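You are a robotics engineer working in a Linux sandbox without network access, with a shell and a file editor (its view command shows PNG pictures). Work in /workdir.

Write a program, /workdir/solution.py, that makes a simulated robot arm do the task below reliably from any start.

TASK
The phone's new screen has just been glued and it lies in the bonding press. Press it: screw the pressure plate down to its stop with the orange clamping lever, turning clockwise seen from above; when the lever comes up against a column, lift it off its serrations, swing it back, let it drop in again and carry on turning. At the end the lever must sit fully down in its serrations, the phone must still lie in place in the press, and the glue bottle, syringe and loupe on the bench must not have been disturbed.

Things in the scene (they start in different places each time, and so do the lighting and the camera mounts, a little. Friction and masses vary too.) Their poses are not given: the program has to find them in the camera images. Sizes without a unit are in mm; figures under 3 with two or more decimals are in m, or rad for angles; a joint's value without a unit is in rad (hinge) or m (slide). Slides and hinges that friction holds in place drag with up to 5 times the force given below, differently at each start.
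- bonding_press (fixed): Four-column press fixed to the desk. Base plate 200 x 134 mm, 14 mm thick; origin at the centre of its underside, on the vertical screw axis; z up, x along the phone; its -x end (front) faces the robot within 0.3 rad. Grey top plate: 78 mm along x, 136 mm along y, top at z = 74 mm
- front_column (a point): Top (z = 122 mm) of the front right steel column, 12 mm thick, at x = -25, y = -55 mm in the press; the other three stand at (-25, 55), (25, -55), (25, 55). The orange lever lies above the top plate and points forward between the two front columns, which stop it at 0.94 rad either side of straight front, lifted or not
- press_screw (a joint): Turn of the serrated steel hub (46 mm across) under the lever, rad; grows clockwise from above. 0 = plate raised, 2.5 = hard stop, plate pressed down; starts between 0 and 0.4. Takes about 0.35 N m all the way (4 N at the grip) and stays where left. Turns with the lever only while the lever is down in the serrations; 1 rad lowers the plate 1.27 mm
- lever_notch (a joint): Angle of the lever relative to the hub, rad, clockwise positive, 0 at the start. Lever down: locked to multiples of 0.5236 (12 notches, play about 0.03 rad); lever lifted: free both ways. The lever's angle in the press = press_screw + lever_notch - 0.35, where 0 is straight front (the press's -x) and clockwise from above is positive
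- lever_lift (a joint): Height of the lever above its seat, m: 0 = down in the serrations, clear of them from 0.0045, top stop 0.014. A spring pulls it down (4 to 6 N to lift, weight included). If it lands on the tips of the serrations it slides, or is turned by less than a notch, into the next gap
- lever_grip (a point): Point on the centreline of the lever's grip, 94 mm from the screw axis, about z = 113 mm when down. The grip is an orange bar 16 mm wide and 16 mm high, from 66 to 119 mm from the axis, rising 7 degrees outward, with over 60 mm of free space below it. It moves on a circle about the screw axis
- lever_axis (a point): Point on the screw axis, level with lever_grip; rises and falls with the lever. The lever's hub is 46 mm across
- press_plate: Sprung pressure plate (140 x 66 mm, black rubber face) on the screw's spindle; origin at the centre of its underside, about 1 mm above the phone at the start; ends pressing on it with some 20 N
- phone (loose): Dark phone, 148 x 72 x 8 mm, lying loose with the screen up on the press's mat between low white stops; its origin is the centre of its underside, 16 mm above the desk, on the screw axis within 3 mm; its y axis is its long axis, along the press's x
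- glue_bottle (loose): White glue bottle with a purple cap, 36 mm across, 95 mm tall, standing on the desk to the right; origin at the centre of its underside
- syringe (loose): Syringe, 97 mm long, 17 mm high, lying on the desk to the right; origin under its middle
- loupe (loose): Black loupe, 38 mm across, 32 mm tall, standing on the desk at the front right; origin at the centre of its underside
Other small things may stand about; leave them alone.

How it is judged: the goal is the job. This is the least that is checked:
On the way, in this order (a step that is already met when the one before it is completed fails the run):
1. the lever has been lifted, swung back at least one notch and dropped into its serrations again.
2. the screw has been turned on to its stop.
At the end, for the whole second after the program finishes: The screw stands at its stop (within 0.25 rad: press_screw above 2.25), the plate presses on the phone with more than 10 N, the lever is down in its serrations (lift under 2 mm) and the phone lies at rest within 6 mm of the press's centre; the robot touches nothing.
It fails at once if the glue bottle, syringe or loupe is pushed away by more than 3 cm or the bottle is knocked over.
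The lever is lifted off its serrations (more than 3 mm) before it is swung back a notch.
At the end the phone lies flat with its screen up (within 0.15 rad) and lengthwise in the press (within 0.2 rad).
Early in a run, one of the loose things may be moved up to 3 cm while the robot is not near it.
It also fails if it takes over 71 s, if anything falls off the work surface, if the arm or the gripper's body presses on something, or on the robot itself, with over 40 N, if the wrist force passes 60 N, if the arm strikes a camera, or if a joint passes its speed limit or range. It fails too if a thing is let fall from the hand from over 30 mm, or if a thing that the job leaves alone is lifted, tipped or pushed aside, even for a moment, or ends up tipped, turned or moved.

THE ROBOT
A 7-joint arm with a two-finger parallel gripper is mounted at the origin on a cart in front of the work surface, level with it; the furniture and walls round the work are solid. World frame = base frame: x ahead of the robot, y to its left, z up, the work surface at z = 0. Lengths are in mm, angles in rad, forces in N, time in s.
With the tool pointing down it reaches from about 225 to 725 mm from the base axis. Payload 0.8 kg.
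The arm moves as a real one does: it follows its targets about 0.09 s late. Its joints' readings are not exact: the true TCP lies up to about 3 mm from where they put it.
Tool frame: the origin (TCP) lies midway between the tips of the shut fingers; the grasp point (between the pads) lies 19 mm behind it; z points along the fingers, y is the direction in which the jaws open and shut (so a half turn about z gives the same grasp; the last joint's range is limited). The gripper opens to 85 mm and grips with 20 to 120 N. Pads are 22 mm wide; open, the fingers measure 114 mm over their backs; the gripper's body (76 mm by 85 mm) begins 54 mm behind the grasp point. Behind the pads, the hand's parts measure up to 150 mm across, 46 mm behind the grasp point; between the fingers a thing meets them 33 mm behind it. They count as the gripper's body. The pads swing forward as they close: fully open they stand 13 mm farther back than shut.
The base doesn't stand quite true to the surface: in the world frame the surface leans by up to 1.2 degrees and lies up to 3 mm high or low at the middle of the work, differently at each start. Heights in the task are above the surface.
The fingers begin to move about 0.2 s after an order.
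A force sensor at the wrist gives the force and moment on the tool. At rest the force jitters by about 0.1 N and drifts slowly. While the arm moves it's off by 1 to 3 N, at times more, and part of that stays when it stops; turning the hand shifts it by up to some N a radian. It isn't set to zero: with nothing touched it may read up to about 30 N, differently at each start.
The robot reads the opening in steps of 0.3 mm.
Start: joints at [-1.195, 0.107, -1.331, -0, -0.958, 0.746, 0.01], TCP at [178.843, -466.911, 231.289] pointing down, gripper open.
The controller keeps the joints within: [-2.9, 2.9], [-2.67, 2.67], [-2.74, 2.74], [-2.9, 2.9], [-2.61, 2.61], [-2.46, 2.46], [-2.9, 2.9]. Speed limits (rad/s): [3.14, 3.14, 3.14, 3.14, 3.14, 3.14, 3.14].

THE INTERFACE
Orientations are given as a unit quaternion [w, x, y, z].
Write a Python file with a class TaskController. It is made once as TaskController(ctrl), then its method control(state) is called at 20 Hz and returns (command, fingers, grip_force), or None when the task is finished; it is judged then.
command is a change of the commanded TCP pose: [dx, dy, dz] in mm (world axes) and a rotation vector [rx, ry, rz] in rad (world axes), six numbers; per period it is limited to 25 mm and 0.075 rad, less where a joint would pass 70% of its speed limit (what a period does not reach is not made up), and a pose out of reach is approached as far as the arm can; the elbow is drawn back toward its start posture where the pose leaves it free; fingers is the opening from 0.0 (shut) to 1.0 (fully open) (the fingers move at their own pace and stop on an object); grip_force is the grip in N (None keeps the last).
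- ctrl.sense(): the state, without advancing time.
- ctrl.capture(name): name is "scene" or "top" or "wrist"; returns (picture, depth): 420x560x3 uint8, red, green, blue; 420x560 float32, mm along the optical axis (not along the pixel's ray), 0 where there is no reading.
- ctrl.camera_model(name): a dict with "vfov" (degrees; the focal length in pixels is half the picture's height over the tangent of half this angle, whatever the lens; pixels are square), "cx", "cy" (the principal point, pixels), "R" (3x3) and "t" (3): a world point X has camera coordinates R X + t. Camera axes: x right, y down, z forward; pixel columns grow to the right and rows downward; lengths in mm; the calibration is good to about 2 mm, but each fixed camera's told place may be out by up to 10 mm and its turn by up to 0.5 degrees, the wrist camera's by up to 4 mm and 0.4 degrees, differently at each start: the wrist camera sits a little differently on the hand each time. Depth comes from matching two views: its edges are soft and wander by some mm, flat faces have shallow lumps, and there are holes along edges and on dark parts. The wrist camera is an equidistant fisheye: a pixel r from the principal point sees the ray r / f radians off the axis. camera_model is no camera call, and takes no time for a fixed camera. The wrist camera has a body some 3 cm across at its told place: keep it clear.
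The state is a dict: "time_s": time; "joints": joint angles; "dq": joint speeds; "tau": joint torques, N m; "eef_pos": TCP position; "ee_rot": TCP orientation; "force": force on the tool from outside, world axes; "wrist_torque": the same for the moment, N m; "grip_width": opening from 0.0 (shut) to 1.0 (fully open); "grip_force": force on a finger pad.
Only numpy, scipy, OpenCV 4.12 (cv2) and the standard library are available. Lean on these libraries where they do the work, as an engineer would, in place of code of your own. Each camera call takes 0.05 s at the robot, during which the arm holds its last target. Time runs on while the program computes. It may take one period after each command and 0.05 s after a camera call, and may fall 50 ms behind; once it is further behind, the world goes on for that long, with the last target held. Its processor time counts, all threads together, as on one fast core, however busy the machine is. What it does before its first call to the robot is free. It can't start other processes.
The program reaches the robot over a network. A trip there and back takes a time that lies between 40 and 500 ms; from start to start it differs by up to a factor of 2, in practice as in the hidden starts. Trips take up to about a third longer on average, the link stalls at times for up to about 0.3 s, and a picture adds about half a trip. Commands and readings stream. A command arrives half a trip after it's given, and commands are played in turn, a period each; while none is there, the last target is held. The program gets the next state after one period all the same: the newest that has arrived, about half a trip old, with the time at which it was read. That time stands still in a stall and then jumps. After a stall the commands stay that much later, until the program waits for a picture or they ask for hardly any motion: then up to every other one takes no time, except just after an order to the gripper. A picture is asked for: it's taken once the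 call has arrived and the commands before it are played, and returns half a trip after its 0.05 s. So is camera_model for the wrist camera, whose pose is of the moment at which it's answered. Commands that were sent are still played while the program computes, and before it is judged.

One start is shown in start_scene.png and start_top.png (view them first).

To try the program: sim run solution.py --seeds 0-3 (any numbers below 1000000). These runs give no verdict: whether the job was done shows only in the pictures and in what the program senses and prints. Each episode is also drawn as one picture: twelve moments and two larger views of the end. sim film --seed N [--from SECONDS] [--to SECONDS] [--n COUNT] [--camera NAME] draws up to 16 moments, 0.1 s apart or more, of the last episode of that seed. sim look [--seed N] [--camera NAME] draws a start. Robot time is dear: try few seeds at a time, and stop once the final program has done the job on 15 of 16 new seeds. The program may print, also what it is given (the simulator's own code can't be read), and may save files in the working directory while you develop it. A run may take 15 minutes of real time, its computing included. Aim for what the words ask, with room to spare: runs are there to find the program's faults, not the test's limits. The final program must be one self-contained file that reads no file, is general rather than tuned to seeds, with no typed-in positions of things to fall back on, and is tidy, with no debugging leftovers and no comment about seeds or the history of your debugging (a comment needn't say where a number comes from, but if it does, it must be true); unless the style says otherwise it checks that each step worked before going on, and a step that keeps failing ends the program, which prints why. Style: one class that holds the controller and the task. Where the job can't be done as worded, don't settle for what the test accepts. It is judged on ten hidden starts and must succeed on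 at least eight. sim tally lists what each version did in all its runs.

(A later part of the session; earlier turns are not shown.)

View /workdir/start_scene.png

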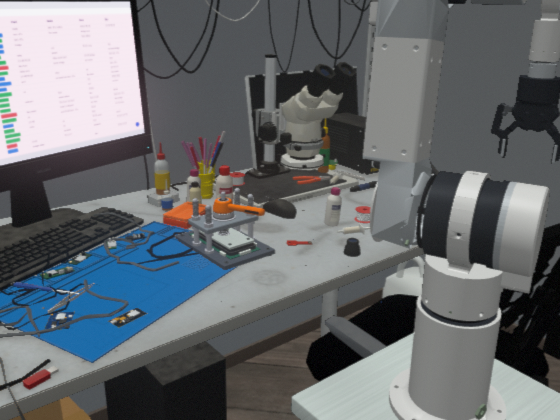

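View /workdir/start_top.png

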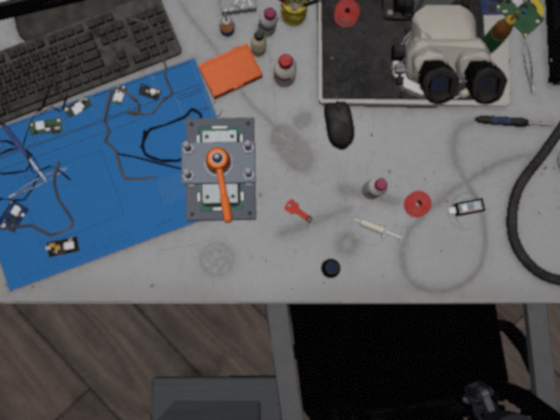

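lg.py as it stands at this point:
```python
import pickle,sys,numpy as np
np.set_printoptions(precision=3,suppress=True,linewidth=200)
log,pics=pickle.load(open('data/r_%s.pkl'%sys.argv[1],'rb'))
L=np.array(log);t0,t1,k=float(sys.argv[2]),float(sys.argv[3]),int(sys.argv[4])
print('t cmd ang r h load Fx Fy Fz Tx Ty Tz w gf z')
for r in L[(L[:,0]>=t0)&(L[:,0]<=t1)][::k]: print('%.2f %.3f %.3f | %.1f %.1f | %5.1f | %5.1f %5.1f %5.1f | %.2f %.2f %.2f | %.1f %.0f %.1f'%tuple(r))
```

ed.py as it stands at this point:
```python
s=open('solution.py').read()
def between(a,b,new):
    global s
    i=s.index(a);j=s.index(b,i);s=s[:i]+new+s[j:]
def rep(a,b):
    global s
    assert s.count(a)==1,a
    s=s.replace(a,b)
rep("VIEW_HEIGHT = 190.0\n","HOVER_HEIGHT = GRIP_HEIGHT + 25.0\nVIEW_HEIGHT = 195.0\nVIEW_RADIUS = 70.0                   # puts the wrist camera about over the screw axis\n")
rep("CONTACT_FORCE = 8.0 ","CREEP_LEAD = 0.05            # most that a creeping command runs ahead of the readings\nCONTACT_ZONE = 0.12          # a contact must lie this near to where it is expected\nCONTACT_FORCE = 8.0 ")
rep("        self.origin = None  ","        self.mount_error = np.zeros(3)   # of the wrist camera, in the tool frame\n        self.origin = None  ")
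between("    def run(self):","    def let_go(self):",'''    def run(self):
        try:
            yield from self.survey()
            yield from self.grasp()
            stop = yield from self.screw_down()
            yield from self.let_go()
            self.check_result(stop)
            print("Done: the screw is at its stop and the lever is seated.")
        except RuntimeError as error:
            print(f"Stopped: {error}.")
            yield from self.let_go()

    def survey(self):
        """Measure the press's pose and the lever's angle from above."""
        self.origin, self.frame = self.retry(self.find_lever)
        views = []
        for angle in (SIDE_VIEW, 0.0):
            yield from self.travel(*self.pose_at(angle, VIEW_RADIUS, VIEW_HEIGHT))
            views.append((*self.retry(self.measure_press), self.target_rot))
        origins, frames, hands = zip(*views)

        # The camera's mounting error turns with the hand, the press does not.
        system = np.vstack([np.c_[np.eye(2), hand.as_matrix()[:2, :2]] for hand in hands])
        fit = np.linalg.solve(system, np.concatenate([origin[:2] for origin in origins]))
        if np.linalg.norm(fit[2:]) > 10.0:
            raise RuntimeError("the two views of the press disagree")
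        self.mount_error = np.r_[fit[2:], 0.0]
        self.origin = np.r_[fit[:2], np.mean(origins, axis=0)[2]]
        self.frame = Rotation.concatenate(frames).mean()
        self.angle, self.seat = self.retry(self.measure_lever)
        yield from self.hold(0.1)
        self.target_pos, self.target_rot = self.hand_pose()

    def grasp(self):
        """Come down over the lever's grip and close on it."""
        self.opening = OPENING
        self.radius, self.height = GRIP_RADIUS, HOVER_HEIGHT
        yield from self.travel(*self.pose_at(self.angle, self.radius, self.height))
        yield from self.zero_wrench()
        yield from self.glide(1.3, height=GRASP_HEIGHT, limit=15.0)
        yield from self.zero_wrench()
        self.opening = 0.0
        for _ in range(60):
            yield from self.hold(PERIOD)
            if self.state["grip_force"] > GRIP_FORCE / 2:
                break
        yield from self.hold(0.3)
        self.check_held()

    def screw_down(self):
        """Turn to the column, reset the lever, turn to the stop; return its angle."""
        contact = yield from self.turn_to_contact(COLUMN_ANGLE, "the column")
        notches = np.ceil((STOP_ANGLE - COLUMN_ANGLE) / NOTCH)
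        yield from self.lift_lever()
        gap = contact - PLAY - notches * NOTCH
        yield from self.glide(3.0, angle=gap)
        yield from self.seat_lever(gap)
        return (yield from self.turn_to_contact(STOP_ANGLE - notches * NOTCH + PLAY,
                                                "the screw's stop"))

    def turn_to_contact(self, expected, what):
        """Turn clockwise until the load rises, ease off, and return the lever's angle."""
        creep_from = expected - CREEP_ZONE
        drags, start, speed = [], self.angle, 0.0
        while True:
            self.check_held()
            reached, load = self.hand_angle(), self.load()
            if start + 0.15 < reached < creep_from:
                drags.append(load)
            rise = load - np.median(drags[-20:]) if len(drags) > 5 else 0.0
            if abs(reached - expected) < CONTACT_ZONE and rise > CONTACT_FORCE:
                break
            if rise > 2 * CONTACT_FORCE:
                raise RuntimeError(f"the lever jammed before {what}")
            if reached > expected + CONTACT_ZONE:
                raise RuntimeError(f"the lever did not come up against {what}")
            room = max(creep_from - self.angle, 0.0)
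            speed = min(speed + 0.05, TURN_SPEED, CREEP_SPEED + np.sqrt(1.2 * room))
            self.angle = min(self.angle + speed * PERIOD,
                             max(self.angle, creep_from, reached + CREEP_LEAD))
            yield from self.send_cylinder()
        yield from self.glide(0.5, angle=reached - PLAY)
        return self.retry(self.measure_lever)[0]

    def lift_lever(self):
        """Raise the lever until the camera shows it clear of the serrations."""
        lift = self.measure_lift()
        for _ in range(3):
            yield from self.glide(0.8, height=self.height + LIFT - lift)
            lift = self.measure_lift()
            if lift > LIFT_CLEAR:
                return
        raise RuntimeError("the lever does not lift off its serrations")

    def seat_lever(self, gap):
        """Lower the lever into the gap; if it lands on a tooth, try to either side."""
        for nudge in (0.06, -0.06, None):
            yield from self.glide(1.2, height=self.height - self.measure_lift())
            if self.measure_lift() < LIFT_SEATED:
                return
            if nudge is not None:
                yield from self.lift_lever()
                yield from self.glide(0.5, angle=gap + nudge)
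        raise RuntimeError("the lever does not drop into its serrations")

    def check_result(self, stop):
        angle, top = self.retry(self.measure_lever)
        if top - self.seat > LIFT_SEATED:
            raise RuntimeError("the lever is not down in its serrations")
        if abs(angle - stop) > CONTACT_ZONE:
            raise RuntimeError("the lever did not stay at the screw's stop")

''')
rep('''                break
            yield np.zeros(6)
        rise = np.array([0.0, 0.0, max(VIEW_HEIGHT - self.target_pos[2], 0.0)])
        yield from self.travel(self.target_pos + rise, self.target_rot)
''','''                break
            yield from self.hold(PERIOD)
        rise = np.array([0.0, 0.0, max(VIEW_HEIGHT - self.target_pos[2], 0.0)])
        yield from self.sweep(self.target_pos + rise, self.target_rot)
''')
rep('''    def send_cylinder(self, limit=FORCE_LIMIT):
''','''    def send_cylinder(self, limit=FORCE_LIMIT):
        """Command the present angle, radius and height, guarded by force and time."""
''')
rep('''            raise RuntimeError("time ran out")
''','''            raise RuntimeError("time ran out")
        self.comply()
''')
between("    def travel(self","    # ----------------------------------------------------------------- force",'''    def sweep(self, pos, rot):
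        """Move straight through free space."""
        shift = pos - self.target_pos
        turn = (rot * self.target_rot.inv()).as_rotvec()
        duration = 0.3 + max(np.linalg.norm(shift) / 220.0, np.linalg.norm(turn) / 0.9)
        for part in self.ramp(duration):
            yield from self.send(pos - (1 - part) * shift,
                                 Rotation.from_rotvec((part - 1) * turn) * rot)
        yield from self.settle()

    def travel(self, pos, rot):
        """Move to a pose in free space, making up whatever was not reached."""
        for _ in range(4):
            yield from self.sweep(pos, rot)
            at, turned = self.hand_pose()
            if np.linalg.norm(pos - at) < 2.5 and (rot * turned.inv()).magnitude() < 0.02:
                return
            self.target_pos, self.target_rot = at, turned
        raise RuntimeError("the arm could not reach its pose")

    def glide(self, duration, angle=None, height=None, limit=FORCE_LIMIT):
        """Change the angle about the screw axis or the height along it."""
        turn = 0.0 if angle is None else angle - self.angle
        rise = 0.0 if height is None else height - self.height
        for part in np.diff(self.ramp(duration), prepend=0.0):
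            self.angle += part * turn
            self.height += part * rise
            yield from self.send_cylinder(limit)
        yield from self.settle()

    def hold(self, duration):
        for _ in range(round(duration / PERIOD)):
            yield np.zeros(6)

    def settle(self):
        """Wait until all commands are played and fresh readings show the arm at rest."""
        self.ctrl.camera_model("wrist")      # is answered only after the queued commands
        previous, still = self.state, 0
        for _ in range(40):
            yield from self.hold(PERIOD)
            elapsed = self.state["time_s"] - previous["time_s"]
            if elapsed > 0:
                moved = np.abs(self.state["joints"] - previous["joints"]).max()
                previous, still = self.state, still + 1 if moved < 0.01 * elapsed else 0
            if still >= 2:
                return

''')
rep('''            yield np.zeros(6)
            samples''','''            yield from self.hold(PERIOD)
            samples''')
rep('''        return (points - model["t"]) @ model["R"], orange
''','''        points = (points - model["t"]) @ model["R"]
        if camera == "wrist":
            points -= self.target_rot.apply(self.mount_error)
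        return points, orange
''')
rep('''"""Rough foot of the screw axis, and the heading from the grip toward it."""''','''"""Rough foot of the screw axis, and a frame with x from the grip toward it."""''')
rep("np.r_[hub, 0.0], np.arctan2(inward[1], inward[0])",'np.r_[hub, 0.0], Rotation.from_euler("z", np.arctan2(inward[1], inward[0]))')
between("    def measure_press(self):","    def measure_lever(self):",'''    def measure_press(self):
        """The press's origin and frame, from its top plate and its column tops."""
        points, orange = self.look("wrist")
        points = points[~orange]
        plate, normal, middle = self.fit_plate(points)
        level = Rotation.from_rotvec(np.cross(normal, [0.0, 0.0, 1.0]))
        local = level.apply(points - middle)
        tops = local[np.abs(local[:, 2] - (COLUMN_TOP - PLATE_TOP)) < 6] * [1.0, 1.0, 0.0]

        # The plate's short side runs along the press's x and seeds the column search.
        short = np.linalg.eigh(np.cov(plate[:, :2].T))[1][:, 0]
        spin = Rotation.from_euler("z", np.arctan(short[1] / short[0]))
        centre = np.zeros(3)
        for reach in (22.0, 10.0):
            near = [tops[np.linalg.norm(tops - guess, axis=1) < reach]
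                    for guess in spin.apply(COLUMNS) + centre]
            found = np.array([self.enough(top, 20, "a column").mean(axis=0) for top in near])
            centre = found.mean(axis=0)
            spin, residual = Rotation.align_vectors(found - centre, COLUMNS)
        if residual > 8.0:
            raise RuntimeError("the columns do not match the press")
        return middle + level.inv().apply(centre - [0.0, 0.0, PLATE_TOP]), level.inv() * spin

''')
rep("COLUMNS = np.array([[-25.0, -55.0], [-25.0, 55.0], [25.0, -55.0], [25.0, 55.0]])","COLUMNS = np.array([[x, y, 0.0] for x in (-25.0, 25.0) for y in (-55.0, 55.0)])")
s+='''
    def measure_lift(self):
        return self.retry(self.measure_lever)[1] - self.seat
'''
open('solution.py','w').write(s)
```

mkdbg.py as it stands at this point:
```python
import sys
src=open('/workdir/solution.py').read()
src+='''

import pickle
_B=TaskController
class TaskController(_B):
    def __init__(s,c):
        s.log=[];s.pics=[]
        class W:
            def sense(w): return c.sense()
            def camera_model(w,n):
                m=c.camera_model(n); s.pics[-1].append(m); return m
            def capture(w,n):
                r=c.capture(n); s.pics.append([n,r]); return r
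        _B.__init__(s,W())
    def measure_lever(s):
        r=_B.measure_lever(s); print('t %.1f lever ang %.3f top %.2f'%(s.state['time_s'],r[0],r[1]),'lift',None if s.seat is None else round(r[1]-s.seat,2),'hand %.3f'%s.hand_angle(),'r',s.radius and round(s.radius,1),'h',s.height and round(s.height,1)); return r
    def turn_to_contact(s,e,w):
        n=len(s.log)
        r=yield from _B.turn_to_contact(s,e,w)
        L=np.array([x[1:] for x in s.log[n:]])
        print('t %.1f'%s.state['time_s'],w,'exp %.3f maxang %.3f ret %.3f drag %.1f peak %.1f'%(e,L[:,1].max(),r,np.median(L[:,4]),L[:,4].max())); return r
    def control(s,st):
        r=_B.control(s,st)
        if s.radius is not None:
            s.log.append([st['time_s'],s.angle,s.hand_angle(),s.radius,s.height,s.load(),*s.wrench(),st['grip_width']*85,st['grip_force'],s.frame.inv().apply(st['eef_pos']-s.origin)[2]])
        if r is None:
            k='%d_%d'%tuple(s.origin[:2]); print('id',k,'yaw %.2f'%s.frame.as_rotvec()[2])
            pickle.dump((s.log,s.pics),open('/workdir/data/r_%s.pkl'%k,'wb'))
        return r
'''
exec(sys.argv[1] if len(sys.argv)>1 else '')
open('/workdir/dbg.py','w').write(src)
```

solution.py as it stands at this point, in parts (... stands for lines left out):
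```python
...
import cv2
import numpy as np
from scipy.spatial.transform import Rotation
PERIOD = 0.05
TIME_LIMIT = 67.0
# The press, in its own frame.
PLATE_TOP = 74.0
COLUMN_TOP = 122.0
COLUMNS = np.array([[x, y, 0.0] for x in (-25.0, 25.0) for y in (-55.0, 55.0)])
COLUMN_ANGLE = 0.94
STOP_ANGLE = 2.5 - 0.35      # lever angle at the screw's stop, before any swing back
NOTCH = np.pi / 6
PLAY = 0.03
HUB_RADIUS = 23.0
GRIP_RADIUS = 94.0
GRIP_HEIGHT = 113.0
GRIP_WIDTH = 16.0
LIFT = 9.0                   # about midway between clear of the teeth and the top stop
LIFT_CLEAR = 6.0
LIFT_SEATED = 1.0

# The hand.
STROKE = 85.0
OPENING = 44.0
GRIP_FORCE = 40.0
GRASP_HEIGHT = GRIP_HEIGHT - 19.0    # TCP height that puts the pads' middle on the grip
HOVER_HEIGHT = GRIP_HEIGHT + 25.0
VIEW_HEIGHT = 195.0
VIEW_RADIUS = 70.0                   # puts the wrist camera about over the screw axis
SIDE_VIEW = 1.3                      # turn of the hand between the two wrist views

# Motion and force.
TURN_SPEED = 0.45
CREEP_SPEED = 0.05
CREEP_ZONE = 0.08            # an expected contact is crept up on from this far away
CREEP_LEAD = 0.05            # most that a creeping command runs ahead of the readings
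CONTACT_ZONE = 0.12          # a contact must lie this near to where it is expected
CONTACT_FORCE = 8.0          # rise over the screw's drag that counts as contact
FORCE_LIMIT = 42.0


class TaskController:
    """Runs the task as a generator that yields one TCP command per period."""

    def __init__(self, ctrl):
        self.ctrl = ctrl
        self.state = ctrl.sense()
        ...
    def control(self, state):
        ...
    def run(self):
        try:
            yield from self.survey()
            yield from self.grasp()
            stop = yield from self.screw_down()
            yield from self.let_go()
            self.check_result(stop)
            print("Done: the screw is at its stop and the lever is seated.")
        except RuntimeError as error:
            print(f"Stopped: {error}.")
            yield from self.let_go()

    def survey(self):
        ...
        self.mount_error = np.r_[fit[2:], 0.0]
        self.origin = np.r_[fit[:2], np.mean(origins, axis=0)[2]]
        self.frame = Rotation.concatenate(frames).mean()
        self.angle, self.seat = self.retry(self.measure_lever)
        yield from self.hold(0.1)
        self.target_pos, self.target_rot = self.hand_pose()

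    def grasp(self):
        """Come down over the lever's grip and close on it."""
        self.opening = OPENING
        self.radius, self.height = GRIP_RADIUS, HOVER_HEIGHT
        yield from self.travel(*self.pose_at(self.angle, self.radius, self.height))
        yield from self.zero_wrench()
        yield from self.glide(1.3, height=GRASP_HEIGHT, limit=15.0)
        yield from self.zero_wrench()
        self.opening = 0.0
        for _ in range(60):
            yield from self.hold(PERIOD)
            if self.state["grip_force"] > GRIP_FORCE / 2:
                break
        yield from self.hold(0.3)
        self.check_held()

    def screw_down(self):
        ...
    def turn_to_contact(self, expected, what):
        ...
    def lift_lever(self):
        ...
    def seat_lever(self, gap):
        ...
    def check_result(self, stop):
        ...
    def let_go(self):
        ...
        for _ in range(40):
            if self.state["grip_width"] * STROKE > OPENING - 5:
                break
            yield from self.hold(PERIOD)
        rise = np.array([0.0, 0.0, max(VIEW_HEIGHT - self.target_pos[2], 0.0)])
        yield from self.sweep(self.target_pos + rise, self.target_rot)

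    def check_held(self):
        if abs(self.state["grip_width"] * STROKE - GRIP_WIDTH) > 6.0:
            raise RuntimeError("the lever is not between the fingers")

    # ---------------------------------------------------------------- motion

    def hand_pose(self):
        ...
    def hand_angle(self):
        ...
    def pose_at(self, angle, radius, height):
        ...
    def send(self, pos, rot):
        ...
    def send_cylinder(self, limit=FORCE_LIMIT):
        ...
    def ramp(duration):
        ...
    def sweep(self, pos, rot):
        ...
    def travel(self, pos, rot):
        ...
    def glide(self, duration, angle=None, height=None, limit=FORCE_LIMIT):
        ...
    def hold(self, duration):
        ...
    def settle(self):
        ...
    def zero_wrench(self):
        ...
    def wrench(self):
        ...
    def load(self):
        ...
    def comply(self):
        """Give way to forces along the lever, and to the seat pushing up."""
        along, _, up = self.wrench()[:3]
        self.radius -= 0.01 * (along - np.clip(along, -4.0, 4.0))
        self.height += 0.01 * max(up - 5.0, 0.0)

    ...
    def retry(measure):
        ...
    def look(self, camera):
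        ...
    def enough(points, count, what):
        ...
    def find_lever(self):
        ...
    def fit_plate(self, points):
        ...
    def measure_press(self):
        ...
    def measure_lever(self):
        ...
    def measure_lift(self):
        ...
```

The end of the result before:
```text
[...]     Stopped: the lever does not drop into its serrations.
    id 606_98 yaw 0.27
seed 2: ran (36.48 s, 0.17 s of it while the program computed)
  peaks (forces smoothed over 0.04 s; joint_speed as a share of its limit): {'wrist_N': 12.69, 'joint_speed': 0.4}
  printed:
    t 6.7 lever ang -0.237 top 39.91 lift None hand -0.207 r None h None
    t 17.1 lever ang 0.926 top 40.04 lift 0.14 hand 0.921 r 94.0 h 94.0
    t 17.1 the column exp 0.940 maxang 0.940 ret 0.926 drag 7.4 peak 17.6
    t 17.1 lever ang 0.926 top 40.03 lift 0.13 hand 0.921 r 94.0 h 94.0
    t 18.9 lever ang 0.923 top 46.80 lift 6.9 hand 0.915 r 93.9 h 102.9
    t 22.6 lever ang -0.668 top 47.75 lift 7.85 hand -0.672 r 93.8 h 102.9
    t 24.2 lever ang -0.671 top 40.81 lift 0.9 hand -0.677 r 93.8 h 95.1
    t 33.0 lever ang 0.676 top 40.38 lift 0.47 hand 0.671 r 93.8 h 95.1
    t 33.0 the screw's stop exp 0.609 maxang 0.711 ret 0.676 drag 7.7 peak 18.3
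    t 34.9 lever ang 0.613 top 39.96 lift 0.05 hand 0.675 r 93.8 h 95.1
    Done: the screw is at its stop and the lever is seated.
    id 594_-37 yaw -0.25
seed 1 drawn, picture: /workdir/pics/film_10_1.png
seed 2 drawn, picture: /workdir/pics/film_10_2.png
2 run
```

```bash
cd /workdir; python3 lg.py 606_98 15.5 30 4; python3 lg.py 594_-37 24 35 4
```

View /workdir/pics/film_10_2.png

```text
t cmd ang r h load Fx Fy Fz Tx Ty Tz w gf z
15.53 0.930 0.914 | 94.0 94.0 |  11.9 |   1.9  -5.3   1.1 | -0.88 -0.43 0.61 | 15.3 46 93.8
15.73 0.940 0.922 | 94.0 94.0 |  12.0 |   1.7  -5.3   0.9 | -0.87 -0.43 0.62 | 15.3 46 93.8
15.93 0.950 0.932 | 94.0 94.0 |  12.3 |   1.7  -5.6   1.4 | -0.88 -0.44 0.64 | 15.3 46 93.8
16.12 0.960 0.942 | 94.0 94.0 |  12.2 |   2.1  -5.6   1.0 | -0.87 -0.45 0.63 | 15.3 45 93.8
16.33 0.970 0.947 | 94.0 94.0 |  14.2 |   2.1  -6.2   1.7 | -0.96 -0.49 0.75 | 15.3 46 93.7
16.53 0.980 0.947 | 94.0 94.0 |  17.5 |   2.3  -7.5   2.1 | -1.10 -0.53 0.94 | 15.3 46 93.8
16.73 0.986 0.948 | 94.0 94.0 |  20.7 |   2.5  -8.9   2.9 | -1.26 -0.58 1.11 | 15.3 48 93.8
16.93 0.953 0.949 | 94.0 94.0 |  23.1 |   2.8 -10.0   3.2 | -1.39 -0.61 1.23 | 15.3 50 93.7
17.13 0.920 0.948 | 94.0 94.0 |  16.9 |   2.3  -8.1   2.0 | -1.24 -0.62 0.82 | 15.3 46 93.8
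17.46 0.918 0.930 | 94.0 94.0 |   6.2 |   2.0  -5.1   1.0 | -0.88 -0.42 0.11 | 15.3 45 93.8
17.66 0.918 0.925 | 94.0 94.0 |   5.5 |   1.8  -4.9   0.3 | -0.82 -0.41 0.06 | 15.3 45 93.9
17.86 0.918 0.922 | 94.0 94.0 |   4.7 |   2.0  -4.1   0.2 | -0.76 -0.41 0.06 | 15.3 45 94.0
18.52 0.918 0.921 | 94.0 94.7 |   4.8 |   2.2  -4.3  -0.1 | -0.73 -0.43 0.05 | 15.3 45 94.0
18.72 0.918 0.920 | 94.0 97.6 |   4.7 |   2.9  -4.0  -1.1 | -0.67 -0.46 0.06 | 15.3 45 94.1
18.92 0.918 0.917 | 94.0 100.9 |   4.4 |   5.7  -2.5  -6.6 | -0.31 -0.65 0.17 | 15.3 44 94.9
19.12 0.918 0.914 | 93.9 102.8 |   4.1 |   7.4  -1.5 -12.2 | -0.07 -0.74 0.24 | 15.3 43 96.0
19.39 0.918 0.923 | 93.8 102.9 |   1.3 |   4.1  -1.8  -4.7 | -0.20 -0.44 -0.04 | 15.3 45 102.2
19.58 0.918 0.922 | 93.8 102.9 |   1.1 |   4.1  -1.8  -4.7 | -0.18 -0.55 -0.06 | 15.3 44 102.5
20.02 0.901 0.919 | 93.8 102.9 |   1.2 |   3.9  -1.4  -5.1 | -0.09 -0.53 -0.02 | 15.3 44 102.8
20.22 0.849 0.906 | 93.8 102.9 |   0.7 |   3.6  -2.2  -4.7 | -0.31 -0.55 -0.14 | 15.3 44 104.1
20.42 0.765 0.855 | 93.8 102.9 |   0.4 |   4.1  -1.7  -5.4 | -0.29 -0.55 -0.12 | 15.3 44 103.5
20.62 0.653 0.774 | 93.8 102.9 |   1.4 |   3.7  -3.1  -5.4 | -0.37 -0.52 -0.16 | 15.3 44 103.7
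20.82 0.517 0.665 | 93.8 102.9 |   0.8 |   3.3  -2.9  -5.3 | -0.45 -0.45 -0.20 | 15.3 44 103.9
21.02 0.364 0.532 | 93.8 102.9 |   0.3 |   3.0  -3.0  -4.6 | -0.53 -0.36 -0.25 | 15.3 44 104.0
21.21 0.200 0.387 | 93.8 102.9 |   0.2 |   1.6  -3.2  -5.4 | -0.60 -0.24 -0.28 | 15.3 44 104.2
21.42 0.033 0.218 | 93.8 102.9 |  -0.2 |   1.5  -3.0  -4.6 | -0.65 -0.11 -0.29 | 15.3 45 104.2
21.62 -0.131 0.050 | 93.8 102.9 |   0.3 |   0.4  -3.7  -5.3 | -0.68 -0.03 -0.32 | 15.3 45 104.2
21.81 -0.284 -0.107 | 93.8 102.9 |  -0.4 |   1.3  -3.2  -4.1 | -0.73 -0.05 -0.33 | 15.3 45 104.1
22.02 -0.419 -0.268 | 93.8 102.9 |  -0.4 |   0.3  -3.3  -5.1 | -0.76 0.09 -0.34 | 15.3 45 104.1
22.22 -0.532 -0.405 | 93.8 102.9 |  -0.0 |   0.7  -3.6  -4.5 | -0.76 0.20 -0.35 | 15.3 45 104.0
22.42 -0.615 -0.520 | 93.8 102.9 |  -0.0 |  -0.7  -3.7  -5.1 | -0.76 0.31 -0.35 | 15.3 45 103.9
22.62 -0.667 -0.607 | 93.8 102.9 |  -0.0 |  -0.8  -3.6  -4.6 | -0.75 0.38 -0.34 | 15.3 45 103.8
22.82 -0.685 -0.663 | 93.8 102.9 |  -0.1 |  -1.1  -3.5  -4.5 | -0.76 0.42 -0.34 | 15.3 45 103.7
23.10 -0.685 -0.686 | 93.8 102.9 |  -0.7 |  -0.8  -2.8  -4.5 | -0.81 0.40 -0.34 | 15.3 45 103.2
23.53 -0.685 -0.687 | 93.8 102.6 |  -0.5 |  -0.5  -3.2  -4.5 | -0.84 0.33 -0.35 | 15.3 45 103.0
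23.73 -0.685 -0.687 | 93.8 101.4 |  -0.5 |  -0.4  -3.2  -4.6 | -0.84 0.31 -0.36 | 15.3 45 102.9
23.93 -0.685 -0.687 | 93.8 99.7 |  -0.3 |  -0.4  -3.3  -4.6 | -0.80 0.31 -0.34 | 15.3 45 102.4
24.13 -0.685 -0.688 | 93.8 97.8 |  -0.5 |  -0.8  -2.8  -4.2 | -0.77 0.33 -0.32 | 15.3 45 100.5
24.33 -0.685 -0.689 | 93.8 96.3 |   0.0 |  -0.9  -3.5  -3.9 | -0.80 0.30 -0.32 | 15.3 45 98.3
24.53 -0.685 -0.689 | 93.8 95.6 |  -0.2 |  -1.1  -3.0  -2.4 | -0.75 0.31 -0.30 | 15.3 45 97.1
24.81 -0.685 -0.689 | 93.8 95.6 |   0.5 |  -1.4  -3.1  -0.9 | -0.74 0.29 -0.25 | 15.3 45 96.3
25.46 -0.685 -0.689 | 93.8 97.4 |   0.7 |  -0.9  -3.4  -1.4 | -0.81 0.22 -0.26 | 15.3 45 95.4
25.66 -0.685 -0.688 | 93.8 100.5 |   0.8 |  -0.5  -3.9  -1.9 | -0.91 0.16 -0.29 | 15.3 45 95.5
25.86 -0.685 -0.684 | 93.8 103.2 |   1.0 |   2.0  -5.2  -7.0 | -1.18 0.01 -0.39 | 15.3 44 96.9
26.06 -0.685 -0.683 | 93.8 103.9 |   0.5 |   1.0  -5.0  -4.7 | -0.99 -0.01 -0.42 | 15.3 45 101.5
26.57 -0.679 -0.685 | 93.8 103.9 |  -0.3 |   1.0  -4.6  -5.1 | -1.05 0.02 -0.46 | 15.3 45 103.8
26.77 -0.645 -0.681 | 93.8 103.9 |   0.2 |   1.0  -4.3  -4.6 | -0.97 -0.05 -0.39 | 15.3 45 104.2
26.97 -0.625 -0.652 | 93.8 103.9 |  -0.5 |   1.4  -3.5  -5.1 | -0.89 -0.09 -0.37 | 15.3 45 104.9
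27.33 -0.625 -0.627 | 93.8 103.9 |   0.0 |   1.8  -3.9  -5.0 | -0.88 -0.16 -0.36 | 15.3 45 104.2
27.77 -0.625 -0.626 | 93.8 103.3 |  -0.3 |   2.1  -3.6  -4.9 | -0.86 -0.22 -0.36 | 15.3 45 104.0
27.97 -0.625 -0.626 | 93.8 101.7 |  -0.2 |   2.3  -3.7  -4.9 | -0.88 -0.24 -0.36 | 15.3 45 103.7
28.17 -0.625 -0.626 | 93.8 99.6 |  -0.1 |   2.6  -4.0  -4.7 | -0.91 -0.28 -0.38 | 15.3 45 102.8
28.35 -0.625 -0.626 | 93.8 97.5 |   0.3 |   2.6  -4.5  -4.4 | -0.94 -0.32 -0.40 | 15.3 45 100.7
28.57 -0.625 -0.626 | 93.8 95.9 |  -0.0 |   1.7  -3.9  -3.1 | -0.89 -0.32 -0.37 | 15.3 45 98.6
28.77 -0.625 -0.629 | 93.8 95.4 |   0.0 |   0.6  -3.2   0.7 | -0.73 -0.25 -0.30 | 15.3 45 97.8
29.49 -0.625 -0.631 | 93.8 95.6 |   0.4 |  -1.0  -2.3   5.7 | -0.57 -0.20 -0.18 | 15.3 46 96.8
29.70 -0.625 -0.631 | 93.8 97.3 |   0.3 |  -1.0  -2.2   5.7 | -0.57 -0.19 -0.18 | 15.3 46 96.8
29.90 -0.625 -0.631 | 93.8 99.7 |   0.5 |  -0.8  -2.4   5.6 | -0.60 -0.23 -0.18 | 15.3 46 96.8
t cmd ang r h load Fx Fy Fz Tx Ty Tz w gf z
24.00 -0.675 -0.676 | 93.8 95.1 |  -0.3 |  -2.8  -1.7  -1.6 | -0.40 0.77 -0.19 | 15.3 45 96.0
24.53 -0.668 -0.677 | 93.8 95.1 |   0.4 |  -2.9  -1.8  -0.8 | -0.37 0.72 -0.13 | 15.3 45 94.9
24.73 -0.623 -0.672 | 93.8 95.1 |   1.4 |  -3.2  -1.4  -0.1 | -0.24 0.63 -0.00 | 15.3 45 94.6
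24.93 -0.540 -0.639 | 93.8 95.1 |   6.3 |  -3.9  -2.5   0.2 | -0.51 0.78 0.36 | 15.3 45 94.4
25.06 -0.450 -0.592 | 93.8 95.1 |   6.5 |  -4.0  -2.7  -0.1 | -0.56 0.75 0.36 | 15.3 45 94.4
25.33 -0.360 -0.515 | 93.8 95.1 |   7.3 |  -3.6  -3.1  -0.5 | -0.51 0.61 0.39 | 15.3 45 94.4
25.53 -0.270 -0.427 | 93.8 95.1 |   7.1 |  -3.2  -3.7  -0.3 | -0.68 0.60 0.32 | 15.3 45 94.5
25.73 -0.180 -0.336 | 93.8 95.1 |   6.7 |  -2.9  -3.6   0.2 | -0.72 0.53 0.29 | 15.3 45 94.5
25.93 -0.090 -0.246 | 93.8 95.1 |   6.8 |  -2.3  -3.7  -0.5 | -0.72 0.44 0.29 | 15.3 45 94.4
26.13 -0.000 -0.157 | 93.8 95.1 |   7.4 |  -2.2  -3.9  -0.5 | -0.76 0.35 0.33 | 15.3 45 94.4
26.33 0.090 -0.067 | 93.8 95.1 |   6.9 |  -0.3  -3.5  -0.7 | -0.74 0.03 0.32 | 15.3 45 94.3
26.53 0.180 0.022 | 93.8 95.1 |   8.2 |   0.3  -4.6  -0.8 | -0.74 -0.03 0.34 | 15.3 45 94.2
26.73 0.270 0.112 | 93.8 95.1 |   7.7 |   0.3  -4.0  -1.0 | -0.68 -0.11 0.35 | 15.3 45 94.1
26.93 0.360 0.202 | 93.8 95.1 |   7.7 |   0.2  -4.2  -1.0 | -0.67 -0.16 0.33 | 15.3 45 94.1
27.12 0.447 0.290 | 93.8 95.1 |   5.9 |   0.7  -3.0  -1.3 | -0.66 -0.26 0.27 | 15.3 45 94.1
27.33 0.508 0.380 | 93.8 95.1 |   8.2 |   0.9  -4.1  -0.6 | -0.58 -0.29 0.38 | 15.3 45 94.1
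27.53 0.529 0.460 | 93.8 95.1 |   7.6 |   1.3  -3.9   0.1 | -0.61 -0.35 0.35 | 15.3 45 94.1
27.73 0.537 0.513 | 93.8 95.1 |   5.3 |   0.9  -2.4  -0.2 | -0.60 -0.43 0.27 | 15.3 45 94.1
27.93 0.547 0.523 | 93.8 95.1 |   8.7 |   1.5  -4.3  -0.8 | -0.66 -0.43 0.41 | 15.3 45 94.3
28.13 0.557 0.534 | 93.8 95.1 |   8.9 |   2.1  -4.5  -0.9 | -0.73 -0.45 0.41 | 15.3 45 94.4
28.33 0.567 0.547 | 93.8 95.1 |   8.2 |   2.3  -4.7  -1.4 | -0.75 -0.51 0.32 | 15.3 45 94.4
28.53 0.577 0.556 | 93.8 95.1 |   8.2 |   2.6  -4.7  -1.6 | -0.78 -0.50 0.34 | 15.3 45 94.5
28.73 0.587 0.566 | 93.8 95.1 |   8.2 |   3.0  -4.5  -1.5 | -0.78 -0.51 0.34 | 15.3 45 94.5
28.93 0.597 0.577 | 93.8 95.1 |   7.1 |   2.4  -4.2  -1.9 | -0.77 -0.54 0.27 | 15.3 45 94.5
29.13 0.607 0.588 | 93.8 95.1 |   7.3 |   3.1  -4.4  -1.7 | -0.79 -0.57 0.27 | 15.3 45 94.5
29.33 0.617 0.596 | 93.8 95.1 |   8.3 |   2.5  -4.8  -1.7 | -0.77 -0.56 0.33 | 15.3 45 94.5
29.53 0.627 0.607 | 93.8 95.1 |   7.6 |   2.7  -4.6  -1.7 | -0.74 -0.59 0.28 | 15.3 45 94.5
29.73 0.637 0.617 | 93.8 95.1 |   7.5 |   2.7  -4.5  -1.7 | -0.72 -0.55 0.28 | 15.3 45 94.5
29.93 0.647 0.627 | 93.8 95.1 |   8.0 |   2.7  -5.0  -2.1 | -0.74 -0.61 0.28 | 15.3 45 94.4
30.13 0.657 0.638 | 93.8 95.1 |   7.4 |   2.8  -4.3  -1.5 | -0.75 -0.61 0.29 | 15.3 45 94.5
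30.33 0.667 0.648 | 93.8 95.1 |   7.5 |   2.5  -4.6  -1.2 | -0.75 -0.63 0.27 | 15.3 45 94.4
30.53 0.677 0.657 | 93.8 95.1 |   7.4 |   2.8  -4.4  -2.0 | -0.70 -0.60 0.28 | 15.3 45 94.4
30.63 0.687 0.662 | 93.8 95.1 |   7.7 |   2.8  -4.7  -1.8 | -0.69 -0.62 0.27 | 15.3 45 94.5
30.93 0.697 0.672 | 93.8 95.1 |   8.0 |   3.4  -4.7  -1.8 | -0.78 -0.66 0.31 | 15.3 45 94.4
31.13 0.707 0.676 | 93.8 95.1 |   9.3 |   3.4  -5.1  -1.8 | -0.84 -0.72 0.40 | 15.3 45 94.4
31.33 0.717 0.682 | 93.8 95.1 |  10.8 |   3.8  -5.4  -1.1 | -0.87 -0.69 0.50 | 15.3 45 94.4
31.53 0.727 0.688 | 93.8 95.1 |  12.3 |   3.4  -5.8  -1.5 | -1.00 -0.85 0.61 | 15.3 45 94.3
31.73 0.737 0.693 | 93.8 95.1 |  13.8 |   3.8  -6.4  -0.9 | -1.08 -0.84 0.70 | 15.3 45 94.3
31.93 0.747 0.699 | 93.8 95.1 |  15.6 |   3.6  -7.1  -0.8 | -1.13 -0.93 0.80 | 15.3 46 94.3
32.13 0.720 0.705 | 93.8 95.1 |  16.9 |   4.0  -7.3  -1.1 | -1.23 -0.94 0.90 | 15.3 46 94.2
32.33 0.678 0.710 | 93.8 95.1 |  18.3 |   4.1  -7.9  -0.1 | -1.25 -0.94 0.99 | 15.3 47 94.2
32.82 0.670 0.674 | 93.8 95.1 |   6.9 |   3.4  -5.5  -2.0 | -0.94 -0.67 0.14 | 15.3 45 94.5
33.02 0.670 0.671 | 93.8 95.1 |   7.0 |   3.3  -5.6  -1.7 | -1.00 -0.72 0.13 | 15.3 45 94.5
33.44 0.670 0.671 | 93.8 95.1 |   6.9 |   3.4  -5.5  -1.9 | -1.00 -0.73 0.12 | 15.3 45 94.4
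33.64 0.670 0.721 | 93.8 95.1 |   0.3 |  -1.1  -0.0   0.3 | 0.05 -0.08 0.03 | 33.5 0 95.7
33.84 0.670 0.708 | 93.8 95.1 |   0.6 |  -0.6  -0.3  -0.2 | 0.06 -0.10 0.03 | 43.9 0 95.6
34.04 0.670 0.660 | 93.8 95.1 |   0.4 |  -0.1  -0.1  -0.9 | 0.03 -0.12 0.03 | 43.9 0 107.9
34.24 0.670 0.684 | 93.8 95.1 |  -0.1 |   0.9   0.5   0.4 | 0.04 -0.13 0.04 | 43.9 0 149.4
34.44 0.670 0.691 | 93.8 95.1 |   0.9 |  -0.3  -0.5   1.2 | 0.05 -0.13 0.03 | 43.9 0 185.5
34.82 0.670 0.678 | 93.8 95.1 |   0.6 |  -0.0  -0.3   0.4 | 0.06 -0.13 0.03 | 43.9 0 194.4
```

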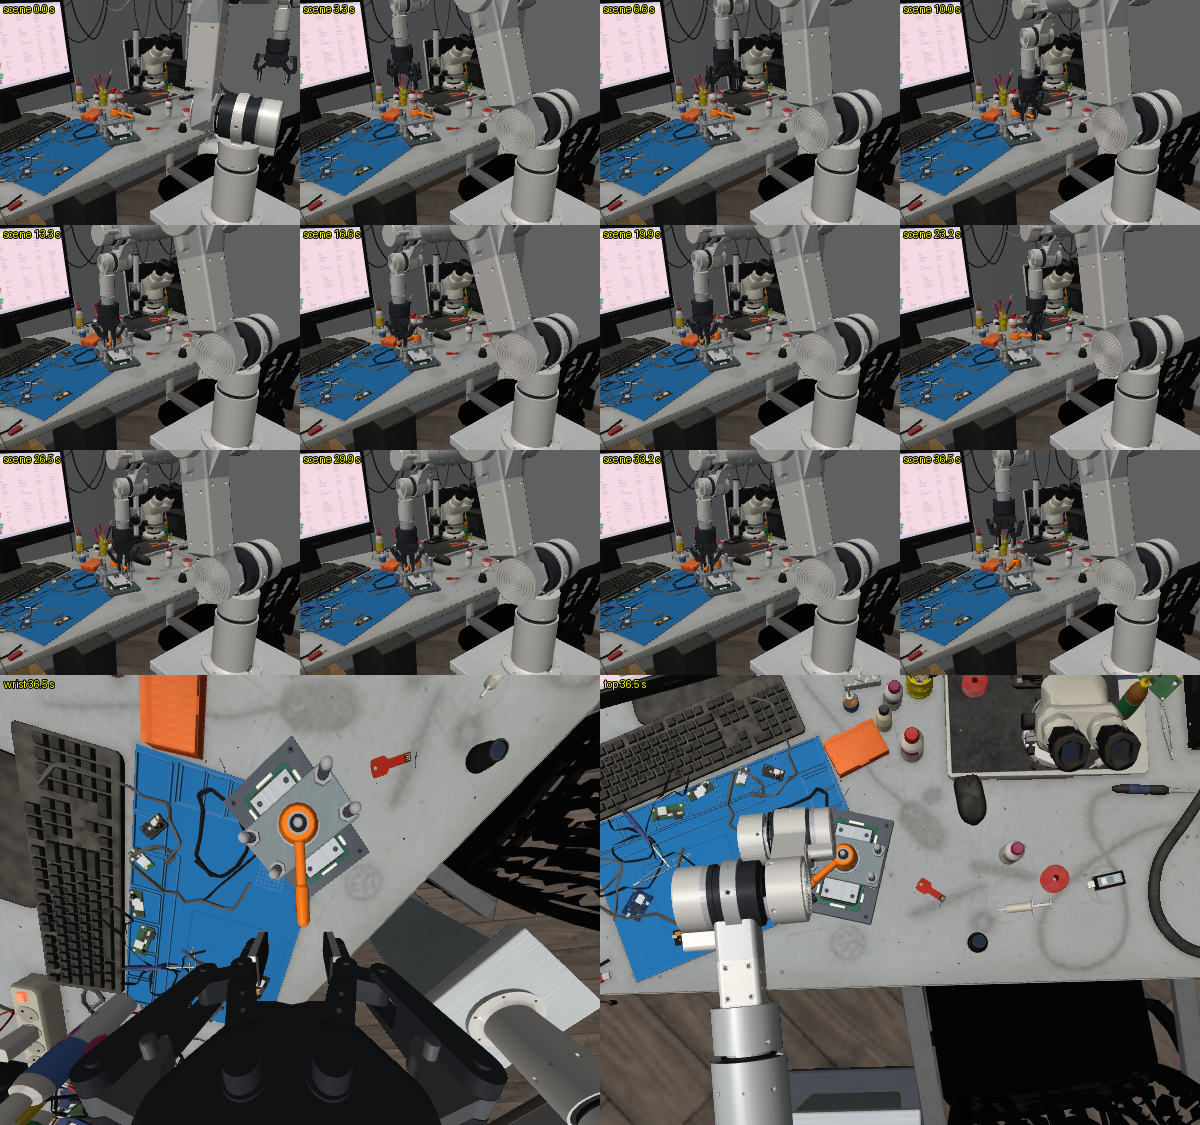

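```bash
cd /workdir; cat > ed2.py <<'E'
exec(open('ed.py').read().split('rep("VIEW_HEIGHT')[0])
between("CREEP_SPEED = ","CONTACT_FORCE = ",'''CREEP_SPEED = 0.06
CREEP_LEAD = 0.06            # most that a creeping command runs ahead of the readings
ANGLE_TOLERANCE = 0.09       # of the measured lever angle against the press's geometry
WIND_UP = 0.18               # allowance for the serrations' play and flex under load
''')
rep('''            yield from self.grasp()
            stop = yield from self.screw_down()
            yield from self.let_go()
            self.check_result(stop)
''','''            yield from self.approach()
            yield from self.grasp()
            yield from self.turn_to_contact(COLUMN_ANGLE, "the column")
            yield from self.reset_lever()
            yield from self.grasp()
            yield from self.turn_to_contact(FINAL_ANGLE, "the screw's stop")
            yield from self.withdraw()
            self.check_result()
''')
rep('''error}.")
            yield from self.let_go()''','''error}.")
            yield from self.withdraw()''')
rep("PLAY = 0.03\n",'''SWING = np.ceil((STOP_ANGLE - COLUMN_ANGLE) / NOTCH) * NOTCH   # fewest notches that suffice
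FINAL_ANGLE = STOP_ANGLE - SWING
''')
rep("LIFT_SEATED = 1.0\n","LIFT_DROP = 1.5              # the lever is let go from this height\nLIFT_SEATED = 1.0\n")
between("    def grasp(self):","    def check_held(self):",'''    def approach(self):
        """Bring the open fingers down on both sides of the lever's grip."""
        self.opening = OPENING
        self.radius, self.height = GRIP_RADIUS, HOVER_HEIGHT
        yield from self.travel(*self.pose_at(self.angle, self.radius, self.height))
        yield from self.zero_wrench()
        yield from self.glide(1.3, height=GRASP_HEIGHT, limit=15.0)

    def turn_to_contact(self, expected, what):
        """Turn clockwise until the load rises above the screw's drag, then ease off."""
        creep_from = expected - ANGLE_TOLERANCE / 2
        drags, start, speed = [], self.angle, 0.0
        while True:
            self.check_held()
            reached, load = self.hand_angle(), self.load()
            if start + WIND_UP < reached < creep_from:
                drags.append(load)
            rise = load - np.median(drags[-20:]) if len(drags) > 5 else 0.0
            if reached > expected - ANGLE_TOLERANCE and rise > CONTACT_FORCE:
                break
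            if rise > 2 * CONTACT_FORCE:
                raise RuntimeError(f"the lever jammed before {what}")
            if reached > expected + WIND_UP + ANGLE_TOLERANCE:
                raise RuntimeError(f"the lever did not come up against {what}")
            room = max(creep_from - self.angle, 0.0)
            speed = min(speed + 0.05, TURN_SPEED, CREEP_SPEED + np.sqrt(room))
            self.angle = min(self.angle + speed * PERIOD,
                             max(self.angle, creep_from, reached + CREEP_LEAD))
            self.height += COMPLIANCE * min(self.wrench()[2], 0.0)   # keep the lever down
            yield from self.send_cylinder()
        while self.load() > 2.0 and self.angle > reached - WIND_UP:
            self.angle -= 2 * CREEP_SPEED * PERIOD
            yield from self.send_cylinder()
        yield from self.settle()

    def reset_lever(self):
        """Lift the lever, swing it back and let it drop into its serrations again."""
        gap = self.retry(self.measure_lever)[0] - SWING
        for nudge in (0.0, -0.08, 0.08):
            yield from self.lift_lever()
            aim = gap + nudge
            yield from self.glide(0.5 + abs(aim - self.angle) / 0.6, angle=aim)
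            yield from self.glide(1.0, height=self.height - self.measure_lift() + LIFT_DROP)
            yield from self.release()
            angle, top = self.retry(self.measure_lever)
            lift = top - self.seat
            yield from self.glide(0.4, angle=angle, height=GRASP_HEIGHT + lift)
            if lift < LIFT_SEATED and abs(angle - gap) < NOTCH / 2:
                return
            yield from self.grasp()
        raise RuntimeError("the lever does not drop into its serrations")

    def lift_lever(self):
        """Raise the lever until the camera shows it clear of the serrations."""
        lift = self.measure_lift()
        for _ in range(3):
            yield from self.glide(1.0, height=self.height + LIFT - lift)
            yield from self.hold(0.3)
            lift = self.measure_lift()
            if lift > LIFT_CLEAR:
                return
        raise RuntimeError("the lever does not lift off its serrations")

    def withdraw(self):
        """Let go and rise clear of the press."""
        yield from self.release()
        rise = np.array([0.0, 0.0, max(VIEW_HEIGHT - self.target_pos[2], 0.0)])
        yield from self.sweep(self.target_pos + rise, self.target_rot)

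    def check_result(self):
        angle, top = self.retry(self.measure_lever)
        if top - self.seat > LIFT_SEATED:
            raise RuntimeError("the lever is not down in its serrations")
        if abs(angle - FINAL_ANGLE) > ANGLE_TOLERANCE:
            raise RuntimeError("the lever did not stay at the screw's stop")

    # --------------------------------------------------------------- fingers

    def grasp(self):
        yield from self.zero_wrench()
        self.opening = 0.0
        for _ in range(60):
            yield from self.hold(PERIOD)
            if self.state["grip_force"] > GRIP_FORCE / 2:
                break
        yield from self.hold(0.3)
        self.check_held()

    def release(self):
        self.opening = OPENING
        for _ in range(40):
            if self.state["grip_width"] * STROKE > OPENING - 5:
                break
            yield from self.hold(PERIOD)
        yield from self.settle()

''')
rep("FORCE_LIMIT = 42.0\n","FORCE_LIMIT = 42.0\nCOMPLIANCE = 0.01            # mm per period and N\n")
rep("self.radius -= 0.01 *","self.radius -= COMPLIANCE *")
rep("self.height += 0.01 *","self.height += COMPLIANCE *")
open('solution.py','w').write(s)
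E
python3 ed2.py; sed -i "s/L\[:,1\].max(),r,/L[:,1].max(),s.hand_angle(),/" mkdbg.py; python3 mkdbg.py; sim run dbg.py --seeds 0-3
```

```text
seed 0: ran (39.29 s, 0.16 s of it while the program computed)
  peaks (forces smoothed over 0.04 s; joint_speed as a share of its limit): {'wrist_N': 9.74, 'joint_speed': 0.4}
  printed:
    t 6.1 lever ang -0.135 top 39.59 lift None hand -0.098 r None h None
    t 16.4 the column exp 0.940 maxang 0.955 ret 0.894 drag 11.1 peak 20.4
    t 16.4 lever ang 0.876 top 39.77 lift 0.18 hand 0.894 r 94.0 h 94.3
    t 16.4 lever ang 0.876 top 39.80 lift 0.22 hand 0.894 r 94.0 h 94.3
    t 18.3 lever ang 0.872 top 47.68 lift 8.09 hand 0.889 r 94.0 h 103.1
    t 22.0 lever ang -0.714 top 49.40 lift 9.81 hand -0.695 r 93.8 h 103.1
    t 24.4 lever ang -0.728 top 39.79 lift 0.21 hand -0.698 r 93.6 h 94.8
    t 35.7 the screw's stop exp 0.579 maxang 0.739 ret 0.616 drag 11.2 peak 21.3
    t 37.7 lever ang 0.601 top 39.62 lift 0.03 hand 0.612 r 93.6 h 93.8
    Done: the screw is at its stop and the lever is seated.
    id 613_-43 yaw -0.29
seed 1: ran (39.43 s, 0.11 s of it while the program computed)
  peaks (forces smoothed over 0.04 s; joint_speed as a share of its limit): {'wrist_N': 9.96, 'joint_speed': 0.41}
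  printed:
    t 7.1 lever ang -0.130 top 39.84 lift None hand 0.048 r None h None
    t 17.3 the column exp 0.940 maxang 0.948 ret 0.876 drag 11.8 peak 23.3
    t 17.3 lever ang 0.870 top 39.97 lift 0.13 hand 0.876 r 94.0 h 94.0
    t 17.3 lever ang 0.869 top 39.97 lift 0.13 hand 0.876 r 94.0 h 94.0
    t 19.3 lever ang 0.865 top 48.19 lift 8.35 hand 0.869 r 94.0 h 102.9
    t 23.0 lever ang -0.707 top 47.62 lift 7.78 hand -0.701 r 93.9 h 102.9
    t 25.3 lever ang -0.712 top 39.98 lift 0.14 hand -0.680 r 93.9 h 96.6
    t 35.9 the screw's stop exp 0.579 maxang 0.728 ret 0.622 drag 11.7 peak 21.3
    t 37.9 lever ang 0.620 top 39.81 lift -0.03 hand 0.607 r 93.9 h 93.7
    Done: the screw is at its stop and the lever is seated.
    id 606_98 yaw 0.27
seed 2: ran (39.43 s, 0.22 s of it while the program computed)
  peaks (forces smoothed over 0.04 s; joint_speed as a share of its limit): {'wrist_N': 9.23, 'joint_speed': 0.4}
  printed:
    t 6.6 lever ang -0.237 top 39.94 lift None hand -0.205 r None h None
    t 16.8 the column exp 0.940 maxang 0.938 ret 0.889 drag 7.3 peak 17.1
    t 16.8 lever ang 0.895 top 40.03 lift 0.09 hand 0.889 r 94.0 h 94.4
    t 16.8 lever ang 0.893 top 40.07 lift 0.13 hand 0.889 r 94.0 h 94.4
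    t 18.8 lever ang 0.893 top 48.47 lift 8.53 hand 0.887 r 94.0 h 103.3
    t 22.7 lever ang -0.667 top 48.23 lift 8.29 hand -0.671 r 93.8 h 103.3
    t 24.8 lever ang -0.696 top 40.10 lift 0.16 hand -0.675 r 93.8 h 96.5
    t 35.6 the screw's stop exp 0.579 maxang 0.713 ret 0.580 drag 7.8 peak 19.1
    t 37.6 lever ang 0.588 top 39.98 lift 0.04 hand 0.583 r 93.8 h 93.8
    Done: the screw is at its stop and the lever is seated.
    id 594_-37 yaw -0.25
seed 3: ran (35.77 s, 0.05 s of it while the program computed)
  peaks (forces smoothed over 0.04 s; joint_speed as a share of its limit): {'wrist_N': 7.73, 'joint_speed': 0.41}
  printed:
    t 5.7 lever ang -0.059 top 39.71 lift None hand -0.175 r None h None
    t 15.0 the column exp 0.940 maxang 0.950 ret 0.897 drag 6.2 peak 17.4
    t 15.0 lever ang 0.886 top 39.98 lift 0.26 hand 0.897 r 94.0 h 94.0
    t 15.0 lever ang 0.886 top 39.93 lift 0.22 hand 0.897 r 94.0 h 94.0
    t 16.9 lever ang 0.882 top 47.85 lift 8.13 hand 0.892 r 94.0 h 102.8
    t 20.4 lever ang -0.707 top 48.76 lift 9.05 hand -0.697 r 94.0 h 102.8
    t 22.5 lever ang -0.710 top 39.93 lift 0.21 hand -0.710 r 93.9 h 95.2
    t 32.3 the screw's stop exp 0.579 maxang 0.713 ret 0.636 drag 6.4 peak 15.5
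    t 34.3 lever ang 0.616 top 39.81 lift 0.09 hand 0.637 r 94.4 h 93.7
    Done: the screw is at its stop and the lever is seated.
    id 585_-50 yaw 0.04
seed 0 drawn, picture: /workdir/pics/film_14_0.png
seed 1 drawn, picture: /workdir/pics/film_14_1.png
seed 2 drawn, picture: /workdir/pics/film_14_2.png
seed 3 drawn, picture: /workdir/pics/film_14_3.png
4 run
```

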